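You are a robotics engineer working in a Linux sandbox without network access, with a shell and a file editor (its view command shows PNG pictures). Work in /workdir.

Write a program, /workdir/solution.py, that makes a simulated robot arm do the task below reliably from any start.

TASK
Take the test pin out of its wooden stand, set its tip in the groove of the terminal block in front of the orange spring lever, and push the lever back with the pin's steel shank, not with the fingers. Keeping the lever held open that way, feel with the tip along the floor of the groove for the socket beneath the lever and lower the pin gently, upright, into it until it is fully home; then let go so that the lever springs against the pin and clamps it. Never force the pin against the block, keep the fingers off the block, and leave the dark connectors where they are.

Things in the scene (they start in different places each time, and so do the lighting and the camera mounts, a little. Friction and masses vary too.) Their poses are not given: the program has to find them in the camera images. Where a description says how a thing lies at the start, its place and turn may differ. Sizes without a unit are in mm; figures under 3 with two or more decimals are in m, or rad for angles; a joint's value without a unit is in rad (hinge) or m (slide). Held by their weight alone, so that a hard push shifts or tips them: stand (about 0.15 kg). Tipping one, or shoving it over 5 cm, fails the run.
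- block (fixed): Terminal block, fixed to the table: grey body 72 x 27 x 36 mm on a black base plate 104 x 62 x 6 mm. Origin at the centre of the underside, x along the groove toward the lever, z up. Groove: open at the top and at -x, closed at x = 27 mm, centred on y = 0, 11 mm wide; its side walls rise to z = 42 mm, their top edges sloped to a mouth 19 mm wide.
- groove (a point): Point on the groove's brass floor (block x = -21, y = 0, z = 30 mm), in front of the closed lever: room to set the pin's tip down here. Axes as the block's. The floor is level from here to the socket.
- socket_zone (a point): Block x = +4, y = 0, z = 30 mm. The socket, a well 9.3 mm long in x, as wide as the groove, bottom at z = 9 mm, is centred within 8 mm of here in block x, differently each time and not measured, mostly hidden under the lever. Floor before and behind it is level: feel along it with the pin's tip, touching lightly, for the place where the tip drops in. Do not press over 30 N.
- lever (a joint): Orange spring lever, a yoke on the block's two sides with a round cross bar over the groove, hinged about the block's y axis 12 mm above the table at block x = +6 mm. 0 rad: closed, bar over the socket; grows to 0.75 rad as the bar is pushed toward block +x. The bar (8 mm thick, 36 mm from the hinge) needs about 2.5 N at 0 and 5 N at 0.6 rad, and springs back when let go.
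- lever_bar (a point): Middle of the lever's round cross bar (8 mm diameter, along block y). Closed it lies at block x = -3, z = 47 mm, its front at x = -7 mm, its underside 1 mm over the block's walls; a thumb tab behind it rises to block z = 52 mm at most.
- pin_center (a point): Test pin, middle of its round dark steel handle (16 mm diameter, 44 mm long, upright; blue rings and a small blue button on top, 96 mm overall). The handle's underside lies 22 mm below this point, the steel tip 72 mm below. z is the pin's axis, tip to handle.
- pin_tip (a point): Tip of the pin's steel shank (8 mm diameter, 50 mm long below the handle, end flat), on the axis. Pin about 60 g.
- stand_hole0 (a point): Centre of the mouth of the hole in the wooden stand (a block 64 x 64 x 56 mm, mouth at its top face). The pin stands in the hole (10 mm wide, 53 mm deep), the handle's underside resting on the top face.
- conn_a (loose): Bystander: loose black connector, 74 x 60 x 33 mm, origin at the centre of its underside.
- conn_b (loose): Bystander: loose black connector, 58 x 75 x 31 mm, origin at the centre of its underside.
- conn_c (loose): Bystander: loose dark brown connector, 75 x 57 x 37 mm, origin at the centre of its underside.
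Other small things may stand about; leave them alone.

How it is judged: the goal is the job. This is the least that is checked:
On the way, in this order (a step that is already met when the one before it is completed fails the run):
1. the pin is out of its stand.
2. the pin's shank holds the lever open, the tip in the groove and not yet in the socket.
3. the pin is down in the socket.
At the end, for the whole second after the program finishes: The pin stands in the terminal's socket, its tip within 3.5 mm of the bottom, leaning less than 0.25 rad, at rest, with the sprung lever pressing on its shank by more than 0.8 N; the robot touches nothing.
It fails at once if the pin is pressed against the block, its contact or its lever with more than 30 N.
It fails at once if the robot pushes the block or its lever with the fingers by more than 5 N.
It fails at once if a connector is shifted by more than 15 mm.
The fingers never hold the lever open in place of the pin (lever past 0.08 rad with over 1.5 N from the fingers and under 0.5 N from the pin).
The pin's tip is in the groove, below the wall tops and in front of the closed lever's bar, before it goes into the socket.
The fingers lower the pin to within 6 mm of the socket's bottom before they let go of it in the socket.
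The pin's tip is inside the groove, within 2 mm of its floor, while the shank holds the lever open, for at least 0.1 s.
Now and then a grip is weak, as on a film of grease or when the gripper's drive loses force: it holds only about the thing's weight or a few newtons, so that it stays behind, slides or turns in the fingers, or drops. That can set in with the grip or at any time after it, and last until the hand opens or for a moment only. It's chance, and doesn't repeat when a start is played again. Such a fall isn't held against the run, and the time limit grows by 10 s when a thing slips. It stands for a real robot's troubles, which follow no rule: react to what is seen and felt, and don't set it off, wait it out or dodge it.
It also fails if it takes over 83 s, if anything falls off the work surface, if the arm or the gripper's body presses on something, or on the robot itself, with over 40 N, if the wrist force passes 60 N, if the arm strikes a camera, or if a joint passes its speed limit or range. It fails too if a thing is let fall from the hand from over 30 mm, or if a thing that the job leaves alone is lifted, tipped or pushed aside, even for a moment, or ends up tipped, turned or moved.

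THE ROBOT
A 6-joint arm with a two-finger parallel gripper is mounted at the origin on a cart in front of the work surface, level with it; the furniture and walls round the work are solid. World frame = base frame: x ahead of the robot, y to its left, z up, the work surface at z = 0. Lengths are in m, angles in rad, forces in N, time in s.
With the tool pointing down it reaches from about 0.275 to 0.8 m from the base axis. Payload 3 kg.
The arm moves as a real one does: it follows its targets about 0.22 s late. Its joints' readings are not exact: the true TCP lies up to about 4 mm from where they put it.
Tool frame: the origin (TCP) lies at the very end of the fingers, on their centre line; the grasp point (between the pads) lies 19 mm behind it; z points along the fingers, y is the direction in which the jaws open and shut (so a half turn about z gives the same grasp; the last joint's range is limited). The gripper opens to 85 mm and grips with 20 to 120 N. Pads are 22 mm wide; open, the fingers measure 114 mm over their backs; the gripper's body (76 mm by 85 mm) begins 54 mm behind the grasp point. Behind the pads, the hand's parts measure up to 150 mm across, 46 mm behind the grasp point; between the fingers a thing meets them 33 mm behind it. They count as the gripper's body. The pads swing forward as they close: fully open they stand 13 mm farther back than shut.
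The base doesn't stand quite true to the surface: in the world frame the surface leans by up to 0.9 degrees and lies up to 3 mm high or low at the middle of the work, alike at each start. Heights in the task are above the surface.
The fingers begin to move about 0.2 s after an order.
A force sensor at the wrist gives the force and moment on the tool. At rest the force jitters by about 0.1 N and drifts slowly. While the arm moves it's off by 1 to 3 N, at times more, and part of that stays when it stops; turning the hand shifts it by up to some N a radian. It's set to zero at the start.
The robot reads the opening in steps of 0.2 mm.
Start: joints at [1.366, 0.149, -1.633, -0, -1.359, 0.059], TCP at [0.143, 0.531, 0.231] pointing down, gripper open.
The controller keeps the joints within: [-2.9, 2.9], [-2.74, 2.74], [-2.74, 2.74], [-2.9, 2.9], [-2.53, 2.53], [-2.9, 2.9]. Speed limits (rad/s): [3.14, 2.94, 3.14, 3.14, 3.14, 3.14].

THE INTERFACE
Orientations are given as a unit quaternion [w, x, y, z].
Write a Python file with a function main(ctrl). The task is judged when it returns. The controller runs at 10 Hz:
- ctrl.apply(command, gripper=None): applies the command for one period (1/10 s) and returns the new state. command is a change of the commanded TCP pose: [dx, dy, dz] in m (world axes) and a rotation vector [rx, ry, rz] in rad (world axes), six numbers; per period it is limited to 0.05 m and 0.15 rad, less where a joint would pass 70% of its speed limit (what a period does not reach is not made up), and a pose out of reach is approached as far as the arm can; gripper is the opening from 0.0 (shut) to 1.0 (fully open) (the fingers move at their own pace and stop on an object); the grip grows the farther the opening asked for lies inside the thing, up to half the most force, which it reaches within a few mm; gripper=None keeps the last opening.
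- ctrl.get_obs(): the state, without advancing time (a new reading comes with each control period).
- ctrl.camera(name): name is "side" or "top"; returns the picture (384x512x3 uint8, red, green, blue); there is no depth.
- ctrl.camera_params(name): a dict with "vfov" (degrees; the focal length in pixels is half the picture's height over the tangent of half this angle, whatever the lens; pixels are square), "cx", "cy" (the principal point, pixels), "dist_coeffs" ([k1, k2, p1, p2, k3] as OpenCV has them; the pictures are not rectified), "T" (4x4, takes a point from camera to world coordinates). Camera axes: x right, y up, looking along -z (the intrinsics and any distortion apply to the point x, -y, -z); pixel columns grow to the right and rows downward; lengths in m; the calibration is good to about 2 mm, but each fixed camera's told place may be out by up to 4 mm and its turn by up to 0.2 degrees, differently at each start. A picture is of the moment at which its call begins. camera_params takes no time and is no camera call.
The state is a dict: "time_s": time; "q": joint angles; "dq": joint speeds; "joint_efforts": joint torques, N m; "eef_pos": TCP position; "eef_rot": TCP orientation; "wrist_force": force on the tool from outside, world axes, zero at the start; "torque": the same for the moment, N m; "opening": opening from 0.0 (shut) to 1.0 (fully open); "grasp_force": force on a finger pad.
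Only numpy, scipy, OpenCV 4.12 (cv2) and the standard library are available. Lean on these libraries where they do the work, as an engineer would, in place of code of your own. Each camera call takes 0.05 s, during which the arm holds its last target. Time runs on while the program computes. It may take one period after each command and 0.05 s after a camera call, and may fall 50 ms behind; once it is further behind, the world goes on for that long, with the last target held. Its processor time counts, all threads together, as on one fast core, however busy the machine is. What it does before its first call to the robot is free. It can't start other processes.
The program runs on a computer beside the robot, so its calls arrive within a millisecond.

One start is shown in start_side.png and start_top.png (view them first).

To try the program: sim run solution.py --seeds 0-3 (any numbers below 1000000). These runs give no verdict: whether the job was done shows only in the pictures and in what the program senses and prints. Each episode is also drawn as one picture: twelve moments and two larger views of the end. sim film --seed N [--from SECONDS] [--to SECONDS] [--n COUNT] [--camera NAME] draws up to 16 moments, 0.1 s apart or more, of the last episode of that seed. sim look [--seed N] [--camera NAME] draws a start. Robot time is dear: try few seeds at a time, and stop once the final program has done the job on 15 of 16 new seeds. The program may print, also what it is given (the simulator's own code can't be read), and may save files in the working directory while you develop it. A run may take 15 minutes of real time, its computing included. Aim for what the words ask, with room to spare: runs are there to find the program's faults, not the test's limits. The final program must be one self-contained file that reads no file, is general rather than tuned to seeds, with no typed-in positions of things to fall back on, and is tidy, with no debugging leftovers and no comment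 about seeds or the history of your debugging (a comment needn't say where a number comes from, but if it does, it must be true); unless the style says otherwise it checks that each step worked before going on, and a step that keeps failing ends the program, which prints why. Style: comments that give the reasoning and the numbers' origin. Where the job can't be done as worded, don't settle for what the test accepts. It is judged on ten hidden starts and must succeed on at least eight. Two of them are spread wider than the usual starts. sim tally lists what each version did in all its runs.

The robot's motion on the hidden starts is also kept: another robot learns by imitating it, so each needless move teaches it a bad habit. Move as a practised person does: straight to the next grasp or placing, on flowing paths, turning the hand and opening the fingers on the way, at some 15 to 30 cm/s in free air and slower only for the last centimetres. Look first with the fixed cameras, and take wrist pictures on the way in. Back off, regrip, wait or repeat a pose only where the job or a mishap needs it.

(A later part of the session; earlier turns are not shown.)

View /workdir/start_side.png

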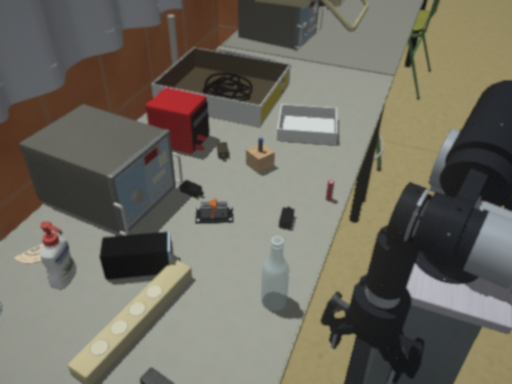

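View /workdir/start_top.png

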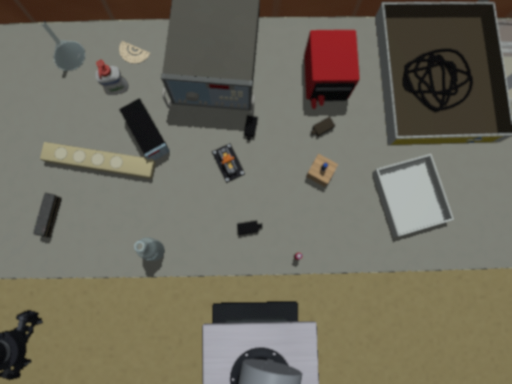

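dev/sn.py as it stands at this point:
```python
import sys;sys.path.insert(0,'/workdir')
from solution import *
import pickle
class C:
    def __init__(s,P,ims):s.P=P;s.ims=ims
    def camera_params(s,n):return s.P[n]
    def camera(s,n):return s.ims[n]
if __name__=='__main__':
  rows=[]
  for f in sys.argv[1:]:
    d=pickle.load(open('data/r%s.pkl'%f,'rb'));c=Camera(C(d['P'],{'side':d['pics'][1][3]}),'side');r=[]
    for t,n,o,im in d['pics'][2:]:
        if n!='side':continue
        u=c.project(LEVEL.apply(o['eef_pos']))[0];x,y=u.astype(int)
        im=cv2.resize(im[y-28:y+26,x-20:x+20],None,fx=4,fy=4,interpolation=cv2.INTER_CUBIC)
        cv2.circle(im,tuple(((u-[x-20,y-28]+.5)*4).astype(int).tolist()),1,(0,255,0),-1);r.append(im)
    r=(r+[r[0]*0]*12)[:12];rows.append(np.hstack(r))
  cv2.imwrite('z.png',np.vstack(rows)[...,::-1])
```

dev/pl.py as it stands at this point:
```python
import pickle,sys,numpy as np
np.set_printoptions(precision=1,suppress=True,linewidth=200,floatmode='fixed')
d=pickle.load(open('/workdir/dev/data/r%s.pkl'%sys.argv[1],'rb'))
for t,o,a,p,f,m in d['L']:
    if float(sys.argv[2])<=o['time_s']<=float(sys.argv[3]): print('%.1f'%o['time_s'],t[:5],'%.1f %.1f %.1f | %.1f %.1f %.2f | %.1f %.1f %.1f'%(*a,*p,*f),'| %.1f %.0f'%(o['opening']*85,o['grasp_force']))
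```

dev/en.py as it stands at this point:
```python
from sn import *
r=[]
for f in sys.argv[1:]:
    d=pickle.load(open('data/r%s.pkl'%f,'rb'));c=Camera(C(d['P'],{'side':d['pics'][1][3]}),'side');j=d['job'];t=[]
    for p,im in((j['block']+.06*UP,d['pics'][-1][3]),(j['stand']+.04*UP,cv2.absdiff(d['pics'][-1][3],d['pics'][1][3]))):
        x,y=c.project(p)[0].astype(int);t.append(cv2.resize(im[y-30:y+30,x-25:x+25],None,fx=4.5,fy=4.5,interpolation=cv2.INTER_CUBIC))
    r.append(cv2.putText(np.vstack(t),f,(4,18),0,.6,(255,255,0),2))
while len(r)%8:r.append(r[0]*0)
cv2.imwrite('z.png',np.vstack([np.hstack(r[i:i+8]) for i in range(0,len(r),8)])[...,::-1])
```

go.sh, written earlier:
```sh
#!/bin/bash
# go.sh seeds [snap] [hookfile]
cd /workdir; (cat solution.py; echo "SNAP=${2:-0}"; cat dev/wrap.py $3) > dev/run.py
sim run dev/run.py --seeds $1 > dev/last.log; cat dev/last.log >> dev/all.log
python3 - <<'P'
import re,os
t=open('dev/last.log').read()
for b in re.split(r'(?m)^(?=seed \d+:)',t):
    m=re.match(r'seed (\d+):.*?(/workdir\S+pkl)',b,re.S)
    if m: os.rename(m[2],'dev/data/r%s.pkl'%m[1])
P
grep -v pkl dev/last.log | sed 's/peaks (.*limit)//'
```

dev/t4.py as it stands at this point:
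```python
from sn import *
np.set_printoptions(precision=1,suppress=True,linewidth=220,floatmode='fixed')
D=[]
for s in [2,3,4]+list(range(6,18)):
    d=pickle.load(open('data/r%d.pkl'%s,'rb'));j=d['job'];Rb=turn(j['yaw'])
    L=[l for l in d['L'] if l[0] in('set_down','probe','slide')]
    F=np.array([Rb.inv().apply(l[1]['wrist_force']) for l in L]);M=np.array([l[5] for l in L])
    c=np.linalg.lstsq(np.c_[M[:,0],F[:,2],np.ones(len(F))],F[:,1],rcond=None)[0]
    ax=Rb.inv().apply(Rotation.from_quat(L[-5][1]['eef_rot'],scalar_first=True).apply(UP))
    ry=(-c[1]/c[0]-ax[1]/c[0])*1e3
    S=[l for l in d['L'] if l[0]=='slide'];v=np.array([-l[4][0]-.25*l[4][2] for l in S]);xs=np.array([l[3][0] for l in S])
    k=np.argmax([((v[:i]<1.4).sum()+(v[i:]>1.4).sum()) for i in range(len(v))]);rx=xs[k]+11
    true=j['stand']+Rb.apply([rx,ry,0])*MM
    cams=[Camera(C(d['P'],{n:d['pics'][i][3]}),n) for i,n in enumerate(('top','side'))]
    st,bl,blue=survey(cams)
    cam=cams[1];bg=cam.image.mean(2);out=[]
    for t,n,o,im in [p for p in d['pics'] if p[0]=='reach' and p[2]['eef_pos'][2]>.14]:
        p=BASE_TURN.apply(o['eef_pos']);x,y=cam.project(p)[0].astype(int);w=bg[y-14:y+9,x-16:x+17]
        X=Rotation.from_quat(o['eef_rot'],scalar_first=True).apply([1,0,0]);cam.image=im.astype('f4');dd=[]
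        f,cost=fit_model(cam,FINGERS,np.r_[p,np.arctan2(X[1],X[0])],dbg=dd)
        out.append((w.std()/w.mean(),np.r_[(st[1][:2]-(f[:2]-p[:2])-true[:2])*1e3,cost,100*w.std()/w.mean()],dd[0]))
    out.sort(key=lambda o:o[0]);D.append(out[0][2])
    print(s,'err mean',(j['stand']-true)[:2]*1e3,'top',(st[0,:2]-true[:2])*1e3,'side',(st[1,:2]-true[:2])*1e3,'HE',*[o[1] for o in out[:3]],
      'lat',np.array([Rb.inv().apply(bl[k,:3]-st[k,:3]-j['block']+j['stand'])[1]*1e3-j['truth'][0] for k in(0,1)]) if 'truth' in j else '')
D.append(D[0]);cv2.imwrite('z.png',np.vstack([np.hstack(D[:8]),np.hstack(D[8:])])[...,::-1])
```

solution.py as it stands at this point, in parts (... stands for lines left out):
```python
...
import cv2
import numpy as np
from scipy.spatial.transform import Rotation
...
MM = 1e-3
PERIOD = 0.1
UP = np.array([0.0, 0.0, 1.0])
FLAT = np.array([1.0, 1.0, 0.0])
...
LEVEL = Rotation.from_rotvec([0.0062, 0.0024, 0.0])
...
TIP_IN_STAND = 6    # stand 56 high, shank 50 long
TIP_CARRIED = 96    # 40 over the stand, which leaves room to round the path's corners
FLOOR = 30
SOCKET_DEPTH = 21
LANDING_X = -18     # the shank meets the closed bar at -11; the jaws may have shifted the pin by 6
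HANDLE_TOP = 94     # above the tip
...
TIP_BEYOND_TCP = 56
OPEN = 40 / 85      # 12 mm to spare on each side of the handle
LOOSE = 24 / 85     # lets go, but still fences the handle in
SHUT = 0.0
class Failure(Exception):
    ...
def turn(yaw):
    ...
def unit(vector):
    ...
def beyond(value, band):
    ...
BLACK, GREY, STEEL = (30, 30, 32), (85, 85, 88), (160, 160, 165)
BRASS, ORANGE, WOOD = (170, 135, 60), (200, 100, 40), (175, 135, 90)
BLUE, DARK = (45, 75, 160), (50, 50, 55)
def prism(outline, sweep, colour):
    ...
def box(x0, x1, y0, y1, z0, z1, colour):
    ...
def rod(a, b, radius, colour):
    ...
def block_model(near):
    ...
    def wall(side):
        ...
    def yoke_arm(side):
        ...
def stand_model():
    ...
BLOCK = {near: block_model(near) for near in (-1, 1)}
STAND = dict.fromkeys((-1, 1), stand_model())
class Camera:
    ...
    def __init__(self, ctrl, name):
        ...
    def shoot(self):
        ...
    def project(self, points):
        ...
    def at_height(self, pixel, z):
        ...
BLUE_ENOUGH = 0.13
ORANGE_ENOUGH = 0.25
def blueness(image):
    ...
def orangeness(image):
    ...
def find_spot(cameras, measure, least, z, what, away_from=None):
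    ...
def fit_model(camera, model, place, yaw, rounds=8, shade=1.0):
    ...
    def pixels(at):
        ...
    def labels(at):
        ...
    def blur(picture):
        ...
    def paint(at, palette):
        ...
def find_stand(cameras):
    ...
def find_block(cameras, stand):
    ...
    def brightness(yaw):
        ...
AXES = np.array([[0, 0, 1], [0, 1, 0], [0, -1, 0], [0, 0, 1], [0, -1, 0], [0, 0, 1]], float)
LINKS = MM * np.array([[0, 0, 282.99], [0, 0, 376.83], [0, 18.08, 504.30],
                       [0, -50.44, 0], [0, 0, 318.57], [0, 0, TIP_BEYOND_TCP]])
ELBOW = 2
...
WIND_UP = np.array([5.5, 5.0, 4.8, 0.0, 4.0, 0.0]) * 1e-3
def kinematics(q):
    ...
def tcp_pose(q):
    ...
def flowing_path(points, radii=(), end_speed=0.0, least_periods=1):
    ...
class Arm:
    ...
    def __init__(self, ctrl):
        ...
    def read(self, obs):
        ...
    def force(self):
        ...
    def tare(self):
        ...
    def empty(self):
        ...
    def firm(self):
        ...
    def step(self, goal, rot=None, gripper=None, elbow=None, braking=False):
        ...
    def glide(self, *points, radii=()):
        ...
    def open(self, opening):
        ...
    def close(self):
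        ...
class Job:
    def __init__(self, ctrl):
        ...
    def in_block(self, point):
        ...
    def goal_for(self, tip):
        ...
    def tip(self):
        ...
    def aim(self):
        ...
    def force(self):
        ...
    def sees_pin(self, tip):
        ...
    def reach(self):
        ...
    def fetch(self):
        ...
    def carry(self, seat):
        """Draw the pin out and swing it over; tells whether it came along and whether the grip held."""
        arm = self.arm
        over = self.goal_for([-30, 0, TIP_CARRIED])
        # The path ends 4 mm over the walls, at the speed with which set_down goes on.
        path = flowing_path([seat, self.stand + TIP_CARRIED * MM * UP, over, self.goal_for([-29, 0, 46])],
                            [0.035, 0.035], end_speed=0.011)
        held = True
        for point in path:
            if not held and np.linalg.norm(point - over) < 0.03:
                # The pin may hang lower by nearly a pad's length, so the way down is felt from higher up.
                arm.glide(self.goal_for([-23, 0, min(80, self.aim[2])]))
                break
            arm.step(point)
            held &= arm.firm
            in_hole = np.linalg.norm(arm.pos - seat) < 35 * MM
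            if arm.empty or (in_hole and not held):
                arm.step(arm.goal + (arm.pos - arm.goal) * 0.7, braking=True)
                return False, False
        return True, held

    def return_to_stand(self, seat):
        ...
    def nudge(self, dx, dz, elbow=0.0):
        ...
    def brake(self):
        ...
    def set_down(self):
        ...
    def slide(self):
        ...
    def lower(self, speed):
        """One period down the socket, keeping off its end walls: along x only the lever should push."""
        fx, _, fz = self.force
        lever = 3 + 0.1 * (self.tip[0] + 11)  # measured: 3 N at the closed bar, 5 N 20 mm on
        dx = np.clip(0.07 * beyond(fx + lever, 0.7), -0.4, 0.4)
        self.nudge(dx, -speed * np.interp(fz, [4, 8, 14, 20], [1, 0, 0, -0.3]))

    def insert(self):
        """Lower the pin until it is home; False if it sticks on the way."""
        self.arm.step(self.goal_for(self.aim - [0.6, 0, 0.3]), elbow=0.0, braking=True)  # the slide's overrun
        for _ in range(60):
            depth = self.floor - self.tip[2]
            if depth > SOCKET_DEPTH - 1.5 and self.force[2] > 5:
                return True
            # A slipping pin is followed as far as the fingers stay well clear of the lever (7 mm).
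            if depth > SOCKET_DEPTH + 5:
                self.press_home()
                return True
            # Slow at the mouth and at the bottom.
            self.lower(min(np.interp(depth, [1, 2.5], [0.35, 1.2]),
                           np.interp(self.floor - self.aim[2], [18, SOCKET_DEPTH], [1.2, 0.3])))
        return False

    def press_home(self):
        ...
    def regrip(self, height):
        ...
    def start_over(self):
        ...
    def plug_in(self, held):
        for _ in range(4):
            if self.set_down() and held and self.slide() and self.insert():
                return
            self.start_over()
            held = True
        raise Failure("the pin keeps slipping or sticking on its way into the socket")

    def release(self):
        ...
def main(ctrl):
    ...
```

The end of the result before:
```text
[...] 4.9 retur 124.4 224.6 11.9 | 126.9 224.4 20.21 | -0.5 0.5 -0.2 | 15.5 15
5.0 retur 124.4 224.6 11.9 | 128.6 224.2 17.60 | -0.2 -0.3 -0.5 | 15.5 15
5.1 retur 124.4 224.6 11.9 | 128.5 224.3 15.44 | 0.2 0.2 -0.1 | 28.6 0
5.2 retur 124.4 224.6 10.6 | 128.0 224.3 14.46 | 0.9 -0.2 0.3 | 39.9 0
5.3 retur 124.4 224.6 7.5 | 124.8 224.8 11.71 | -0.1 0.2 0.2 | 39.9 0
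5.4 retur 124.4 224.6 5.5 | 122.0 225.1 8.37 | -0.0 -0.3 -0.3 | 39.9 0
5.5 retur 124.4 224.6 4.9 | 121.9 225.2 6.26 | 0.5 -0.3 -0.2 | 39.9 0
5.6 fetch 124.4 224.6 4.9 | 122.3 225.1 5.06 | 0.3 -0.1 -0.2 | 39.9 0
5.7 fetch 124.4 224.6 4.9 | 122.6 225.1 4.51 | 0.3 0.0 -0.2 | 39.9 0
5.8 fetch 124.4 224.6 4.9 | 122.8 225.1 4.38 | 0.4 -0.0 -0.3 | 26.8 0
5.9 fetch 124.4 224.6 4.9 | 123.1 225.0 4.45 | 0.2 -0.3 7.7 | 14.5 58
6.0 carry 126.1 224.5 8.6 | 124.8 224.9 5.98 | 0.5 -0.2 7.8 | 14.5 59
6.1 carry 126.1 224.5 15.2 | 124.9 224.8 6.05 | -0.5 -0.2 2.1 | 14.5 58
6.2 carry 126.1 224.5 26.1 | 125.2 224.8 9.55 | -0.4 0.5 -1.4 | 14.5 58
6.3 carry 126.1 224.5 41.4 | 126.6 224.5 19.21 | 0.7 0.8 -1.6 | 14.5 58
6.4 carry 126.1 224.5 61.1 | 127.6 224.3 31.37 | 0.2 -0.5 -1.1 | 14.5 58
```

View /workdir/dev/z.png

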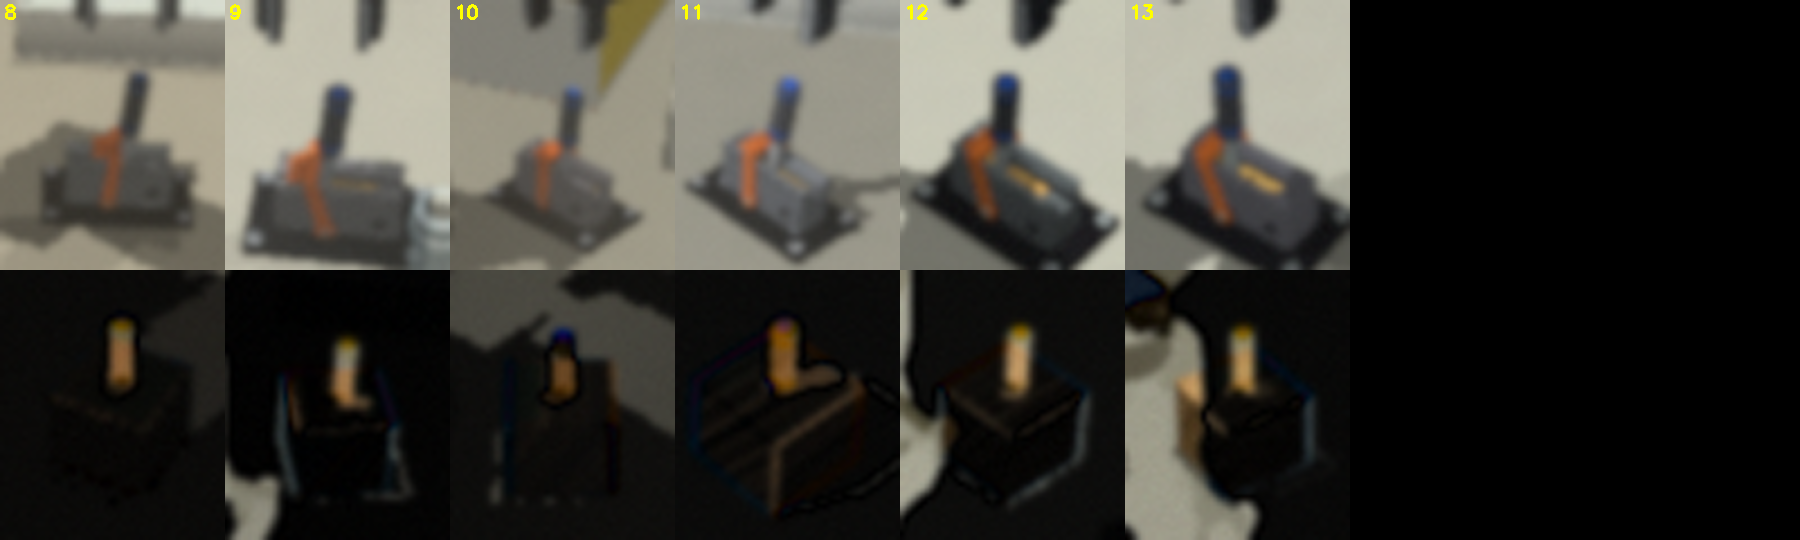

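```bash
cd /workdir/dev; python3 - <<'E'
from sn import *
np.set_printoptions(precision=2,suppress=True,linewidth=200,floatmode='fixed')
for s in(13,10):
  d=pickle.load(open('data/r%d.pkl'%s,'rb'));Ri=turn(-d['job']['yaw'])
  for t,o,a,p,f,m in [l for l in d['L'] if l[0]=='insert'][::3]: print(p,f,m,Ri.apply(-kinematics(o['q'])[1].apply(UP))[:2]*1e3)
E
cd ..; python3 - <<'E'
s=open('solution.py').read()
def rep(a,b):
    global s
    assert s.count(a)==1,a
    s=s.replace(a,b)
rep("(arm.pos - arm.goal) * 0.7, braking=True)","(arm.pos - arm.goal) * 0.25, braking=True)")
rep('''        held = True
        for point in path:
''','''        # In the groove the lever's push and the elbow rule tip the pin forward by 0.02 to 0.03 rad,
        # so once out of the stand it is leant back by as much, to go down the socket upright.
        upright = arm.goal_rot
        lean_back = turn(self.yaw).apply([0, -0.025, 0])
        held = True
        for point in path:
''')
rep('''            arm.step(point)
            held &=''','''            share = min(1, np.linalg.norm((point - seat) * FLAT) / 0.08)
            arm.step(point, Rotation.from_rotvec(share * lean_back) * upright)
            held &=''')
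rep('''        for _ in range(60):
            depth = self.floor - self.tip[2]
            if depth > SOCKET_DEPTH - 1.5 and self.force[2] > 5:
''','''        depth = 0
        for _ in range(60):
            before, depth = depth, self.floor - self.tip[2]
            # Home: pushed back harder than friction does, deep enough, and no longer sinking.
            if self.force[2] > 5 and depth > SOCKET_DEPTH - (2 if depth - before < 0.08 else 0.3):
''')
rep("[4, 8, 14, 20], [1, 0, 0, -0.3]","[4, 11, 15, 20], [1, 0, 0, -0.3]")
open('solution.py','w').write(s)
E
cat > dev/weak.py <<'E'
def HOOK(s,t,j,cmd,g):
    st=s.__dict__.setdefault('st',0);k=CASE
    trig={0:t=='carry' and j.tip[2]>90,1:t=='slide' and j.tip[0]>-7,2:t=='insert' and j.tip[2]<25,3:t=='carry' and j.tip[2]>20}[k]
    if st==0 and trig: s.st=1;print('WEAK',k,s.L[-1][1]['time_s']);return cmd,GAP/85
    return cmd,g
E
i=0; for c in "0 15.6 13" "1 15.8 14" "2 15.9 15" "3 16.5 16"; do set -- $c; (echo "CASE=$1;GAP=$2"; cat dev/weak.py) > dev/h.py; dev/go.sh $3 0 dev/h.py | grep -v -e reach -e printed -e drawn; done
```

```text
[ 9.19 -1.64 29.45] [-4.56  1.24  0.45] [ 0.22  1.13 -0.00] [6.92 5.83]
[ 9.43 -1.60 28.72] [-5.60  0.46  1.63] [0.04 1.37 0.01] [7.75 6.48]
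[ 9.39 -1.66 27.46] [-6.41  0.17  1.86] [0.02 1.54 0.01] [8.55 7.21]
[ 9.34 -1.64 24.80] [-6.65  0.31  2.81] [0.02 1.62 0.01] [9.69 8.23]
[ 9.26 -1.67 21.31] [-6.51 -0.06  2.89] [-0.00  1.58 -0.01] [11.30  9.61]
[ 9.18 -1.70 17.80] [-6.80  0.22  4.06] [0.00 1.50 0.00] [12.83 10.95]
[ 8.98 -0.97 14.42] [-5.03 -0.08  4.93] [0.01 1.11 0.00] [13.53 11.64]
[ 8.92 -0.99 11.65] [-5.66  0.55  6.24] [0.02 1.17 0.00] [14.65 12.66]
[ 8.90 -1.01 10.25] [-5.70  0.52  6.74] [0.02 1.20 0.01] [15.24 13.15]
[ 3.31  0.25 29.64] [-3.87  0.02  1.52] [-0.01  0.91 -0.00] [ 4.87 -0.86]
[ 3.74  0.25 28.99] [-5.20  0.14  1.63] [-0.00  1.18 -0.00] [ 5.33 -0.84]
[ 4.03  0.26 27.86] [-7.54  0.27  2.31] [ 0.01  1.75 -0.01] [ 5.13 -0.88]
[ 3.85  0.28 25.59] [-6.65 -0.09  2.16] [-0.01  1.61 -0.01] [ 6.67 -0.85]
[ 3.71  0.30 22.17] [-6.00 -0.04  2.20] [ 0.00  1.39 -0.01] [ 8.61 -0.80]
[ 3.57  0.30 18.58] [-6.12  0.06  1.63] [ 0.01  1.30 -0.01] [10.59 -0.75]
[ 3.47  0.32 15.03] [-5.69  0.05  1.85] [ 0.01  1.22 -0.00] [12.40 -0.75]
[ 3.35  0.33 11.54] [-5.41  0.28  1.49] [0.01 1.19 0.01] [14.17 -0.69]
[3.26 0.35 9.51] [-5.46 -0.01  1.52] [-0.01  1.13 -0.01] [15.22 -0.71]
seed 13: ran (30.11 s, 0.16 s of it while the program computed)
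  : {'wrist_N': 13.45, 'joint_speed': 0.2}
    The grip did not hold at the stand: gripping again.
    WEAK 0 7.9583
    The pin is not held properly: gripping again.
    The pin is home in the socket.
    fetch      t=4.9 tip [ 149.6 -280.0    7.1] Fmin [-1.3 -0.1 -0.3] Fmax [0.1 0.4 7.7] grip 0..58 lean 0.001
    carry      t=5.3 tip [ 148.7 -279.7   16.6] Fmin [-0.8  0.1 -0.9] Fmax [0.7 0.8 8.5] grip 20..20 lean 0.002
    return_to_stand t=6.7 tip [ 149.0 -279.2    8.3] Fmin [-0.4 -0.6 -0.9] Fmax [1.0 0.5 0.8] grip 0..0 lean 0.001
    fetch      t=7.1 tip [ 149.2 -279.4    5.6] Fmin [-0.1 -0.1 -0.2] Fmax [0.1 0.1 6.5] grip 0..58 lean 0.001
    carry      t=9.6 tip [-21.9  -5.5  81.1] Fmin [-2.2 -1.5 -1.6] Fmax [1.7 1.7 7.4] grip 8..8 lean 0.023
    set_down   t=16.1 tip [-16.8   0.4  30.0] Fmin [-0.4 -1.9 -0.8] Fmax [0.5 0.4 2.8] grip 8..8 lean 0.019
    start_over t=16.2 tip [-16.8   0.5  29.9] Fmin [-0.1 -2.6  3.9] Fmax [-0.1 -2.6  3.9] grip 9..9 lean 0.019
    regrip     t=17.0 tip [-18.6   0.5  30.6] Fmin [-0.2 -2.5 -0.4] Fmax [0.3 0.3 4.2] grip 0..59 lean 0.018
    start_over t=17.3 tip [-18.8   0.3  32.6] Fmin [-0.2 -0.9 -0.9] Fmax [ 0.4  0.1 -0.3] grip 59..59 lean 0.018
    set_down   t=18.5 tip [-16.5  -0.0  29.8] Fmin [-0.5 -0.5 -0.6] Fmax [0.3 0.3 2.6] grip 59..59 lean 0.017
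    slide      t=23.2 tip [ 9.0 -0.9 29.2] Fmin [-6.6 -2.1  0.4] Fmax [-0.9  1.0  8.4] grip 59..59 lean 0.016
    insert     t=27.3 tip [ 9.0 -0.6  8.9] Fmin [-7.6 -1.9  0.6] Fmax [-3.9  1.0 12.3] grip 59..60 lean 0.021
    release    t=28.7 tip [10.2 -1.1 82.8] Fmin [-6.0 -0.9 -0.6] Fmax [0.7 1.0 9.9] grip 0..0 lean 0.021
1 run
seed 14: ran (23.98 s, 0.13 s of it while the program computed)
  : {'wrist_N': 9.88, 'joint_speed': 0.29}
    WEAK 1 12.2333
    The pin is not held properly: gripping again.
    The pin is home in the socket.
    fetch      t=5.4 tip [ -91.7 -302.1    7.2] Fmin [-0.5 -0.1 -0.3] Fmax [0.4 0.2 5.9] grip 0..58 lean 0.001
    carry      t=7.8 tip [-29.5  -0.8  54.5] Fmin [-1.9 -1.5 -2.9] Fmax [1.9 1.9 6.9] grip 58..58 lean 0.024
    set_down   t=9.9 tip [-17.2  -0.1  30.0] Fmin [-1.0 -0.6 -0.8] Fmax [0.6 0.6 1.9] grip 58..58 lean 0.025
    slide      t=12.5 tip [-5.0  0.4 29.5] Fmin [-5.4 -1.2  0.9] Fmax [-1.5 -0.2  8.5] grip 6..6 lean 0.019
    start_over t=13.9 tip [-15.8  -0.2  29.9] Fmin [-3.8 -0.8 -1.3] Fmax [-0.2  0.2  1.5] grip 2..2 lean 0.026
    regrip     t=14.7 tip [-18.2   0.4  30.5] Fmin [-0.4 -0.9  0.0] Fmax [ 0.1 -0.2  3.5] grip 0..59 lean 0.024
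    start_over t=15.0 tip [-18.5   0.4  32.7] Fmin [-0.9 -0.8  0.4] Fmax [-0.2 -0.5  0.6] grip 59..59 lean 0.025
    set_down   t=16.1 tip [-16.4   0.8  30.0] Fmin [-0.6 -0.8 -0.3] Fmax [0.3 0.2 1.9] grip 59..59 lean 0.023
    slide      t=18.2 tip [-6.0  0.6 29.6] Fmin [-5.0 -0.6  0.5] Fmax [-0.9  1.0  8.3] grip 59..59 lean 0.021
    insert     t=21.1 tip [-4.6 -0.3  9.0] Fmin [-3.8 -0.4  0.5] Fmax [-3.0  2.5  7.4] grip 59..59 lean 0.011
    release    t=22.5 tip [-4.7 -0.8 82.5] Fmin [-5.0 -0.8 -1.0] Fmax [0.8 2.7 9.4] grip 0..0 lean 0.011
1 run
seed 15: ran (19.66 s, 0.11 s of it while the program computed)
  : {'wrist_N': 9.7, 'joint_speed': 0.18}
    WEAK 2 15.1083
    The pin is home in the socket.
    fetch      t=4.5 tip [-119.1  215.0    7.1] Fmin [-0.5 -0.3 -0.0] Fmax [0.0 0.1 5.4] grip 0..58 lean 0.001
    carry      t=6.7 tip [-29.9   0.5  54.0] Fmin [-1.1 -1.2 -2.8] Fmax [1.8 1.3 6.7] grip 58..58 lean 0.024
    set_down   t=8.8 tip [-17.4   0.3  30.0] Fmin [-0.9 -0.5 -0.8] Fmax [0.3 0.3 1.9] grip 58..58 lean 0.025
    slide      t=13.9 tip [ 9.7 -0.0 29.6] Fmin [-5.8 -0.7  0.5] Fmax [-1.2  0.5  8.2] grip 59..59 lean 0.018
    insert     t=16.8 tip [12.3  0.4  8.9] Fmin [-6.6 -1.0 -0.2] Fmax [-4.3  0.1  6.5] grip 5..6 lean 0.013
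    release    t=18.2 tip [12.7  1.1 82.5] Fmin [-7.0 -0.9 -1.0] Fmax [0.5 0.0 7.6] grip 0..0 lean 0.014
1 run
seed 16: ran (20.01 s, 0.11 s of it while the program computed)
  : {'wrist_N': 8.87, 'joint_speed': 0.24}
    WEAK 3 5.8083
    The pin is not held properly: gripping again.
    Stopped: cannot get a firm grip on the pin in the block.
    fetch      t=5.3 tip [  35.9 -264.5    7.2] Fmin [-1.3 -0.2 -0.7] Fmax [-0.1  0.5  8.5] grip 0..58 lean 0.001
    carry      t=7.6 tip [-22.5  -5.0  82.7] Fmin [-0.8 -1.5 -1.9] Fmax [1.4 1.3 9.1] grip 0..0 lean 0.025
    set_down   t=14.8 tip [-16.9   0.3  27.8] Fmin [-0.7 -0.3 -0.3] Fmax [0.6 0.9 0.7] grip 0..0 lean 0.012
    start_over t=14.9 tip [-17.1   0.2  27.6] Fmin [-0.1  0.3  0.3] Fmax [-0.1  0.3  0.3] grip 0..0 lean 0.011
    regrip     t=18.6 tip [-17.7   0.1  30.9] Fmin [-0.2 -0.0 -0.0] Fmax [0.6 0.6 0.7] grip 0..0 lean 0.011
1 run
```

```bash
cd /workdir/dev; python3 pl.py 13 22.5 27.4; python3 pl.py 13 5 7.1;python3 pl.py 15 13.2 16.9; python3 en.py 13 14 15 16; cd ..; sim film --seed 16 --from 5.7 --to 8 --n 8
```

View /workdir/dev/z.png

```text
22.6 slide 7.9 -0.5 29.4 | 5.6 -0.6 29.70 | -6.6 0.6 5.6 | 14.5 60
22.7 slide 8.5 -0.5 29.4 | 6.1 -0.7 29.67 | -6.6 0.4 5.1 | 14.5 60
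22.8 slide 9.1 -0.5 29.4 | 6.7 -0.7 29.63 | -6.5 0.6 4.6 | 14.5 60
22.9 slide 9.7 -0.5 29.4 | 7.3 -0.7 29.60 | -6.5 0.7 4.7 | 14.5 60
23.0 slide 10.3 -0.5 29.4 | 7.8 -0.8 29.53 | -6.5 0.8 4.0 | 14.5 60
23.1 slide 10.9 -0.5 29.4 | 8.4 -0.8 29.45 | -6.2 0.8 2.7 | 14.5 60
23.2 slide 11.5 -0.4 29.3 | 9.0 -0.9 29.21 | -5.0 0.9 0.4 | 14.5 59
23.3 inser 10.9 -0.4 29.0 | 9.5 -0.9 29.07 | -5.8 1.0 0.6 | 14.5 59
23.4 inser 10.9 -0.4 28.7 | 9.9 -0.8 28.96 | -6.0 0.3 2.1 | 14.5 59
23.5 inser 10.8 -0.4 28.3 | 10.0 -0.6 28.90 | -6.1 -0.5 4.0 | 14.5 60
23.6 inser 10.8 -0.4 28.0 | 10.1 -0.6 28.81 | -6.7 -0.7 6.0 | 14.5 60
23.7 inser 10.8 -0.4 27.7 | 10.2 -0.5 28.76 | -6.3 -1.1 7.2 | 14.5 60
23.8 inser 10.7 -0.5 27.5 | 10.2 -0.4 28.67 | -6.6 -1.0 8.7 | 14.5 60
23.9 inser 10.7 -0.5 27.4 | 10.3 -0.4 28.55 | -7.2 -1.1 9.7 | 14.5 60
24.0 inser 10.6 -0.5 27.3 | 10.3 -0.4 28.51 | -7.3 -1.2 10.7 | 14.5 60
24.1 inser 10.5 -0.6 27.3 | 10.3 -0.4 28.47 | -7.3 -1.2 11.1 | 14.5 60
24.2 inser 10.4 -0.6 27.3 | 10.3 -0.4 28.45 | -7.6 -1.3 11.5 | 14.5 61
24.3 inser 10.2 -0.6 27.3 | 10.3 -0.4 28.42 | -7.5 -1.3 11.3 | 14.5 61
24.4 inser 10.1 -0.7 27.3 | 10.3 -0.4 28.41 | -7.2 -1.0 11.4 | 14.5 61
24.5 inser 10.0 -0.7 27.3 | 10.2 -0.5 28.43 | -6.0 -0.4 10.6 | 14.5 61
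24.6 inser 10.0 -0.7 27.3 | 10.1 -0.6 28.40 | -5.4 -0.5 10.0 | 14.5 60
24.7 inser 10.0 -0.7 27.2 | 9.9 -0.3 28.42 | -3.9 -1.9 9.0 | 14.5 60
24.8 inser 10.1 -0.8 27.1 | 9.8 -0.2 28.42 | -4.3 -1.8 7.9 | 14.5 60
24.9 inser 10.1 -0.9 26.9 | 9.8 -0.3 28.40 | -4.5 -1.8 7.8 | 14.5 60
25.0 inser 10.1 -1.0 26.6 | 9.8 -0.2 28.40 | -4.5 -1.6 7.8 | 14.5 60
25.1 inser 10.1 -1.1 26.4 | 9.8 -0.3 28.24 | -4.2 -1.2 12.3 | 14.5 61
25.2 inser 10.1 -1.1 26.4 | 9.3 -0.5 27.24 | -7.1 0.0 2.0 | 14.5 60
25.3 inser 10.0 -1.1 25.2 | 9.2 -0.7 26.79 | -6.1 0.1 1.9 | 14.5 60
25.4 inser 9.9 -1.1 24.0 | 9.1 -0.8 26.40 | -5.1 0.2 2.0 | 14.5 60
25.5 inser 9.9 -1.1 22.8 | 9.1 -0.8 25.57 | -5.6 -0.1 2.2 | 14.5 60
25.6 inser 9.9 -1.1 21.6 | 9.1 -0.7 24.51 | -6.0 -0.5 2.2 | 14.5 60
25.7 inser 9.9 -1.1 20.4 | 9.1 -0.7 23.35 | -5.8 -0.4 2.6 | 14.5 60
25.8 inser 9.9 -1.1 19.2 | 9.1 -0.7 22.16 | -5.9 -0.1 3.3 | 14.5 60
25.9 inser 9.9 -1.1 18.0 | 9.1 -0.7 21.02 | -5.9 0.0 3.5 | 14.5 60
26.0 inser 9.9 -1.1 16.8 | 9.1 -0.7 19.84 | -6.2 0.2 3.7 | 14.5 60
26.1 inser 9.9 -1.1 15.6 | 9.1 -0.7 18.66 | -6.3 -0.2 3.4 | 14.5 60
26.2 inser 9.8 -1.1 14.4 | 9.1 -0.6 17.49 | -6.0 0.3 3.6 | 14.5 60
26.3 inser 9.8 -1.1 13.2 | 9.1 -0.6 16.31 | -5.9 0.1 4.0 | 14.5 60
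26.4 inser 9.8 -1.1 12.0 | 9.0 -0.6 15.10 | -6.2 -0.2 4.6 | 14.5 60
26.5 inser 9.7 -1.1 10.9 | 9.0 -0.6 13.91 | -6.1 0.1 4.9 | 14.5 60
26.6 inser 9.7 -1.1 10.0 | 9.0 -0.6 12.79 | -5.6 0.2 4.8 | 14.5 60
26.7 inser 9.7 -1.1 9.4 | 9.0 -0.6 11.78 | -5.9 -0.0 4.8 | 14.5 60
26.8 inser 9.7 -1.1 9.0 | 9.0 -0.6 10.90 | -6.0 -0.1 5.3 | 14.5 60
26.9 inser 9.7 -1.1 8.7 | 9.0 -0.6 10.27 | -6.4 0.1 5.2 | 14.5 60
27.0 inser 9.6 -1.1 8.4 | 9.0 -0.6 9.80 | -5.9 0.2 5.3 | 14.5 60
27.1 inser 9.6 -1.1 8.2 | 9.0 -0.6 9.43 | -6.0 0.1 5.6 | 14.5 60
27.2 inser 9.6 -1.1 7.9 | 9.0 -0.6 9.14 | -6.0 0.3 5.6 | 14.5 60
27.3 inser 9.6 -1.1 7.7 | 9.0 -0.6 8.88 | -5.6 0.1 5.8 | 14.5 60
27.4 relea 9.6 -1.1 7.7 | 9.0 -0.6 8.78 | -6.0 0.0 9.3 | 14.5 60
5.1 carry 149.0 -279.1 13.7 | 149.3 -279.5 5.91 | -0.1 0.1 1.7 | 14.5 58
5.2 carry 149.0 -279.1 24.7 | 148.1 -279.8 7.81 | 0.7 0.8 -0.9 | 15.2 22
5.3 carry 148.8 -279.3 20.5 | 148.7 -279.7 16.59 | -0.1 0.7 -0.1 | 15.2 20
5.4 retur 149.0 -279.1 19.3 | 151.0 -278.8 23.01 | 0.2 -0.6 0.8 | 15.2 20
5.5 retur 149.0 -279.1 18.1 | 151.0 -277.3 23.25 | -0.4 0.1 -0.6 | 15.2 20
5.6 retur 149.0 -279.1 16.9 | 150.9 -276.3 23.23 | 0.3 -0.1 0.1 | 15.2 20
5.7 retur 149.0 -279.1 15.7 | 150.6 -276.3 21.11 | -0.4 0.3 -0.7 | 15.2 20
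5.8 retur 149.0 -279.1 14.5 | 149.0 -276.6 17.74 | 1.0 0.1 -0.9 | 15.2 20
5.9 retur 149.0 -279.1 13.3 | 148.3 -276.7 15.67 | 0.5 0.4 -0.1 | 15.2 20
6.0 retur 149.0 -279.1 12.1 | 148.3 -276.7 14.46 | 0.4 0.3 -0.0 | 15.2 20
6.1 retur 149.0 -279.1 12.1 | 148.3 -276.7 13.40 | 0.5 0.3 -0.0 | 15.2 20
6.2 retur 149.0 -279.1 12.1 | 148.4 -276.7 12.70 | 0.5 0.1 -0.3 | 15.2 20
6.3 retur 149.0 -279.1 12.1 | 148.4 -276.7 12.52 | -0.1 0.5 0.4 | 28.6 0
6.4 retur 149.0 -279.1 10.7 | 148.6 -276.9 12.48 | -0.0 0.3 0.3 | 39.9 0
6.5 retur 149.0 -279.1 7.6 | 149.0 -277.8 12.13 | 0.2 0.2 0.3 | 39.9 0
6.6 retur 149.0 -279.1 5.5 | 149.4 -278.6 10.73 | 0.8 0.3 0.1 | 39.9 0
6.7 retur 149.0 -279.1 4.9 | 149.0 -279.2 8.25 | 0.2 -0.0 -0.5 | 39.9 0
6.8 fetch 149.0 -279.1 4.9 | 148.8 -279.5 6.49 | -0.0 -0.1 -0.2 | 39.9 0
6.9 fetch 149.0 -279.1 4.9 | 148.9 -279.4 5.73 | -0.0 0.0 0.0 | 39.9 0
7.0 fetch 149.0 -279.1 4.9 | 149.0 -279.4 5.52 | -0.1 0.1 -0.1 | 26.8 0
7.1 fetch 149.0 -279.1 4.9 | 149.2 -279.4 5.63 | 0.1 -0.1 6.5 | 14.5 58
13.2 slide 9.3 0.0 29.5 | 5.8 -0.0 29.98 | -5.0 0.1 5.2 | 14.5 59
13.3 slide 9.9 0.0 29.5 | 6.4 -0.0 30.00 | -5.0 0.0 5.0 | 14.5 59
13.4 slide 10.5 0.0 29.5 | 6.9 0.0 29.95 | -5.6 0.2 4.8 | 14.5 59
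13.5 slide 11.1 0.0 29.5 | 7.4 -0.0 29.91 | -5.8 0.5 4.6 | 14.5 59
13.6 slide 11.7 0.0 29.5 | 8.0 -0.0 29.90 | -5.8 0.2 4.6 | 14.5 59
13.7 slide 12.3 0.0 29.5 | 8.5 -0.0 29.81 | -5.8 0.0 4.0 | 14.5 59
13.8 slide 12.9 0.0 29.5 | 9.1 -0.0 29.77 | -5.3 0.1 3.7 | 14.5 59
13.9 slide 13.5 0.0 29.4 | 9.7 -0.0 29.57 | -4.6 0.2 0.5 | 14.5 59
14.0 inser 12.9 0.0 29.1 | 10.3 -0.1 29.30 | -4.9 0.0 0.3 | 14.5 59
14.1 inser 12.9 0.0 28.8 | 10.8 -0.1 29.18 | -4.9 -0.3 -0.2 | 14.5 59
14.2 inser 12.9 0.0 28.4 | 11.1 -0.0 29.14 | -4.8 -0.7 -0.1 | 14.5 59
14.3 inser 12.9 -0.0 28.1 | 11.2 -0.0 29.08 | -4.7 -0.8 0.5 | 14.5 59
14.4 inser 12.9 -0.0 27.7 | 11.5 0.0 28.95 | -5.4 -0.8 0.8 | 14.5 59
14.5 inser 12.9 -0.0 27.4 | 11.7 0.1 28.60 | -6.4 -0.2 1.3 | 14.5 59
14.6 inser 12.9 -0.0 26.8 | 11.6 0.1 28.21 | -6.5 -0.3 1.3 | 14.5 59
14.7 inser 12.9 -0.0 26.0 | 11.6 0.1 27.80 | -6.6 -0.2 1.5 | 14.5 59
14.8 inser 12.8 -0.0 25.0 | 11.6 0.1 27.26 | -6.4 -0.1 1.6 | 14.5 59
14.9 inser 12.8 -0.0 23.8 | 11.6 0.1 26.46 | -6.4 -0.4 1.4 | 14.5 59
15.0 inser 12.7 -0.0 22.6 | 11.5 0.1 25.51 | -6.3 -0.2 1.7 | 14.5 59
15.1 inser 12.7 -0.0 21.4 | 11.5 0.1 24.39 | -5.9 -0.0 1.6 | 14.5 59
15.2 inser 12.7 -0.0 20.2 | 11.5 0.1 23.25 | -6.1 -0.3 1.3 | 14.5 59
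15.3 inser 12.7 -0.0 19.0 | 11.5 0.1 22.04 | -6.1 -0.3 1.7 | 14.5 59
15.4 inser 12.7 -0.0 17.8 | 12.1 0.3 20.90 | -4.3 -0.2 1.8 | 15.9 6
15.5 inser 12.7 -0.0 16.6 | 12.5 0.4 19.71 | -5.3 -0.0 1.4 | 15.9 7
15.6 inser 12.7 -0.0 15.4 | 12.6 0.4 18.45 | -5.4 -0.1 1.5 | 15.9 7
15.7 inser 12.7 -0.0 14.2 | 12.5 0.4 17.24 | -4.8 -0.1 1.0 | 15.9 6
15.8 inser 12.7 -0.0 13.0 | 12.5 0.4 16.05 | -5.2 -0.1 1.3 | 15.9 6
15.9 inser 12.7 -0.0 11.8 | 12.4 0.4 14.85 | -5.0 -0.1 1.4 | 15.9 6
16.0 inser 12.7 -0.0 10.7 | 12.4 0.4 13.67 | -5.1 -1.0 1.5 | 15.9 6
16.1 inser 12.7 -0.0 9.9 | 12.4 0.4 12.48 | -5.1 -0.1 1.3 | 15.9 6
16.2 inser 12.7 -0.0 9.3 | 12.3 0.4 11.43 | -5.0 -0.0 1.1 | 15.9 6
16.3 inser 12.7 -0.0 8.9 | 12.4 0.4 10.59 | -5.2 0.1 1.0 | 15.9 6
16.4 inser 12.7 -0.0 8.6 | 12.3 0.4 9.96 | -5.2 -0.0 1.1 | 15.9 6
16.5 inser 12.7 -0.0 8.3 | 12.3 0.4 9.51 | -5.3 -0.2 0.9 | 15.9 5
16.6 inser 12.7 -0.0 8.0 | 12.3 0.4 9.13 | -5.2 -0.4 0.9 | 15.9 5
16.7 inser 12.7 -0.0 7.7 | 12.3 0.4 8.91 | -5.5 -0.4 4.9 | 15.9 6
16.8 inser 12.7 -0.0 7.4 | 12.3 0.4 8.89 | -5.7 -0.4 6.5 | 15.9 6
picture: /workdir/pics/part_0_16.png
```

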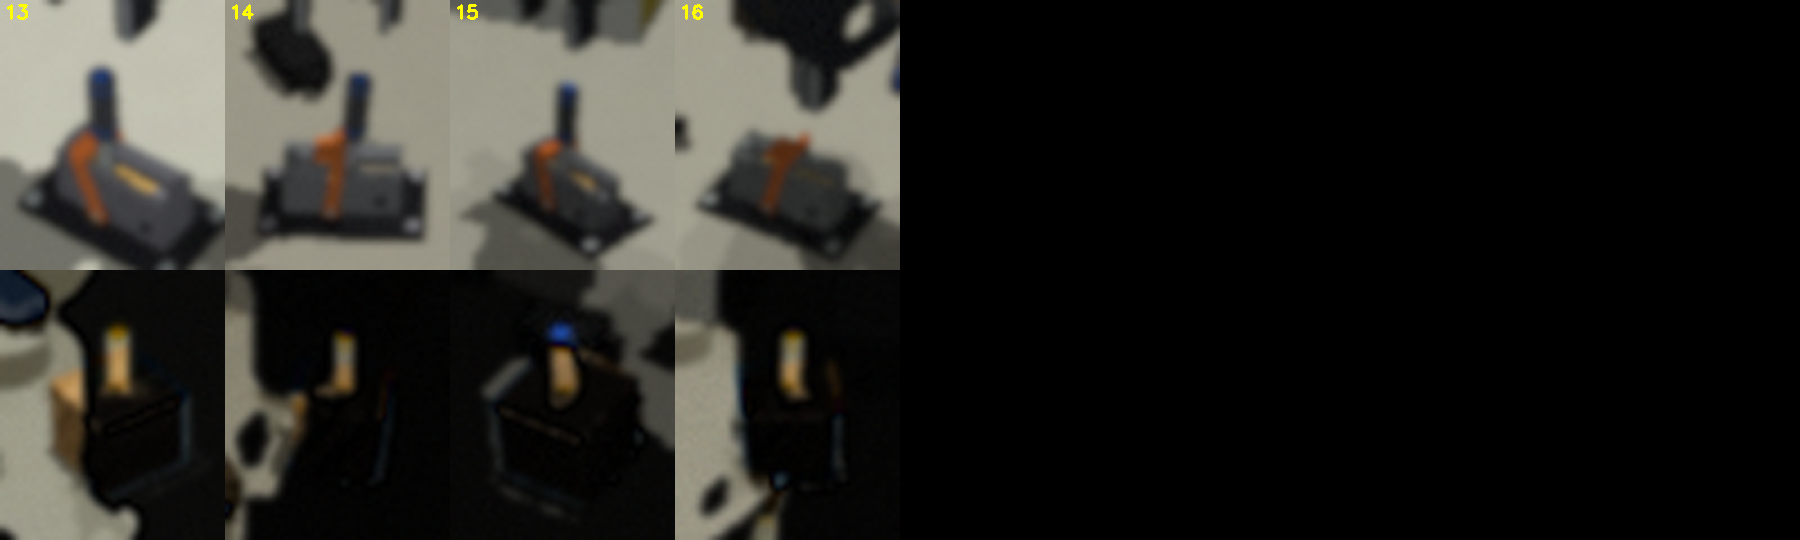

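```bash
cd /workdir; cat > dev/h.py <<'E'
def probe(self):
    for ax in(1,0):
        c=self.aim[ax];f0=self.force[ax]*(ax==0);W=[]
        for s in(1,-1):
            for i in range(50):
                self.arm.step(self.goal_for(self.aim+np.eye(3)[ax]*.2*s))
                W.append((round(self.tip[ax],1),round(self.force[ax],1)))
                if i>3 and (self.force[ax]-f0)*s<-6:break
        print(ax,' '.join('%s:%s'%w for w in W))
        self.arm.glide(self.goal_for(self.aim+np.eye(3)[ax]*(c-self.aim[ax])))
        for i in range(5):self.arm.step(self.arm.goal)
_r=Job.release
def rel(self):
    self.arm.glide(self.arm.goal+.004*UP)
    for i in range(6):self.arm.step(self.arm.goal)
    probe(self);_r(self)
Job.release=rel
E
dev/go.sh 13 1 dev/h.py; cd dev; python3 - <<'E'
from sn import *
d=pickle.load(open('data/r13.pkl','rb'));c=Camera(C(d['P'],{'side':d['pics'][1][3]}),'side');r=[]
for t,n,o,im in [p for p in d['pics'] if p[0]=='carry']:
    p=kinematics(o['q'])[0];u=c.project([p,p+.056*UP]);x,y=u[1].astype(int)
    im=cv2.resize(im[y-24:y+26,x-20:x+20],None,fx=9,fy=9,interpolation=cv2.INTER_CUBIC)
    for k in u:cv2.circle(im,tuple(((k-[x-20,y-24]+.5)*9).astype(int).tolist()),2,(0,255,0),-1)
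    r.append(im)
cv2.imwrite('z.png',np.hstack(r)[...,::-1])
E
```

View /workdir/dev/z.png

```text
seed 13: ran (29.67 s, 0.12 s of it while the program computed)
  : {'wrist_N': 13.34, 'joint_speed': 0.2}
  printed:
    1 1.6:-8.9 1.6:-8.9 1.6:-8.9 1.6:-8.9 1.6:-9.0 1.6:-9.3 1.6:-9.2 1.6:-9.2 1.6:-9.2 1.6:-9.3 1.6:-9.2 1.6:-9.3 1.4:-7.2 1.4:-7.3 1.4:-7.2 1.3:-5.9 1.0:-4.0 0.9:-3.2 0.4:0.6 -0.2:2.6 -0.7:3.5 -0.9:3.3 -0.9:3.5 -1.0:3.9 -1.1:4.0 -1.2:3.3 -1.4:2.6 -1.9:2.6 -2.2:2.7 -2.5:2.6 -2.8:2.7 -3.0:3.2 -3.1:3.9 -3.2:4.7 -3.2:4.8 -3.3:5.5 -3.4:6.2
    0 8.7:0.5 8.7:0.7 8.7:0.6 8.9:-2.6 9.0:-4.5 9.1:-5.5 9.3:-7.2 9.2:-6.6 9.2:-6.5 9.2:-6.5 9.2:-6.5 9.2:-6.4 9.0:-2.4 8.9:-1.6 8.9:-0.8 8.8:-0.3 8.8:0.6 8.7:1.1 8.7:2.1 8.6:2.7 8.6:3.3 8.5:4.2 8.5:4.7 8.4:5.5 8.4:6.0 8.3:6.3 8.3:7.2
    The pin is home in the socket.
    reach      t=4.7 tip [ 149.3 -279.5   12.7] Fmin [-1.5 -1.2 -1.3] Fmax [2.0 1.7 2.1] grip 0..0 lean 0.001
    fetch      t=5.1 tip [ 149.6 -279.4    7.1] Fmin [-1.1 -0.1 -0.0] Fmax [0.2 0.2 8.4] grip 0..58 lean 0.001
    carry      t=7.8 tip [-28.2  -1.7  54.2] Fmin [-1.1 -1.7 -2.1] Fmax [1.5 1.3 9.0] grip 58..58 lean 0.024
    set_down   t=9.9 tip [-17.3   0.5  30.1] Fmin [-1.0 -0.4 -0.5] Fmax [0.6 0.5 3.4] grip 58..59 lean 0.025
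    slide      t=14.8 tip [ 8.9 -1.6 29.7] Fmin [-7.0 -1.4  1.8] Fmax [-0.8  2.0  8.7] grip 59..59 lean 0.020
    insert     t=18.0 tip [ 9.2 -0.6  9.2] Fmin [-8.8 -0.6 -0.5] Fmax [-5.1  0.9  9.5] grip 59..59 lean 0.017
    rel        t=18.9 tip [ 8.3  1.6 15.4] Fmin [-6.2 -9.0 -7.8] Fmax [5.9 0.4 8.3] grip 58..59 lean 0.017
    probe      t=26.8 tip [ 8.9  1.1 12.4] Fmin [ -9.9 -10.6  -7.5] Fmax [7.6 6.7 7.7] grip 59..60 lean 0.017
    release    t=28.2 tip [10.5  1.6 86.8] Fmin [-2.5 -5.8 -0.4] Fmax [0.4 1.1 3.5] grip 0..0 lean 0.016
seed 13 drawn, picture: /workdir/pics/film_60_13.png
1 run
```

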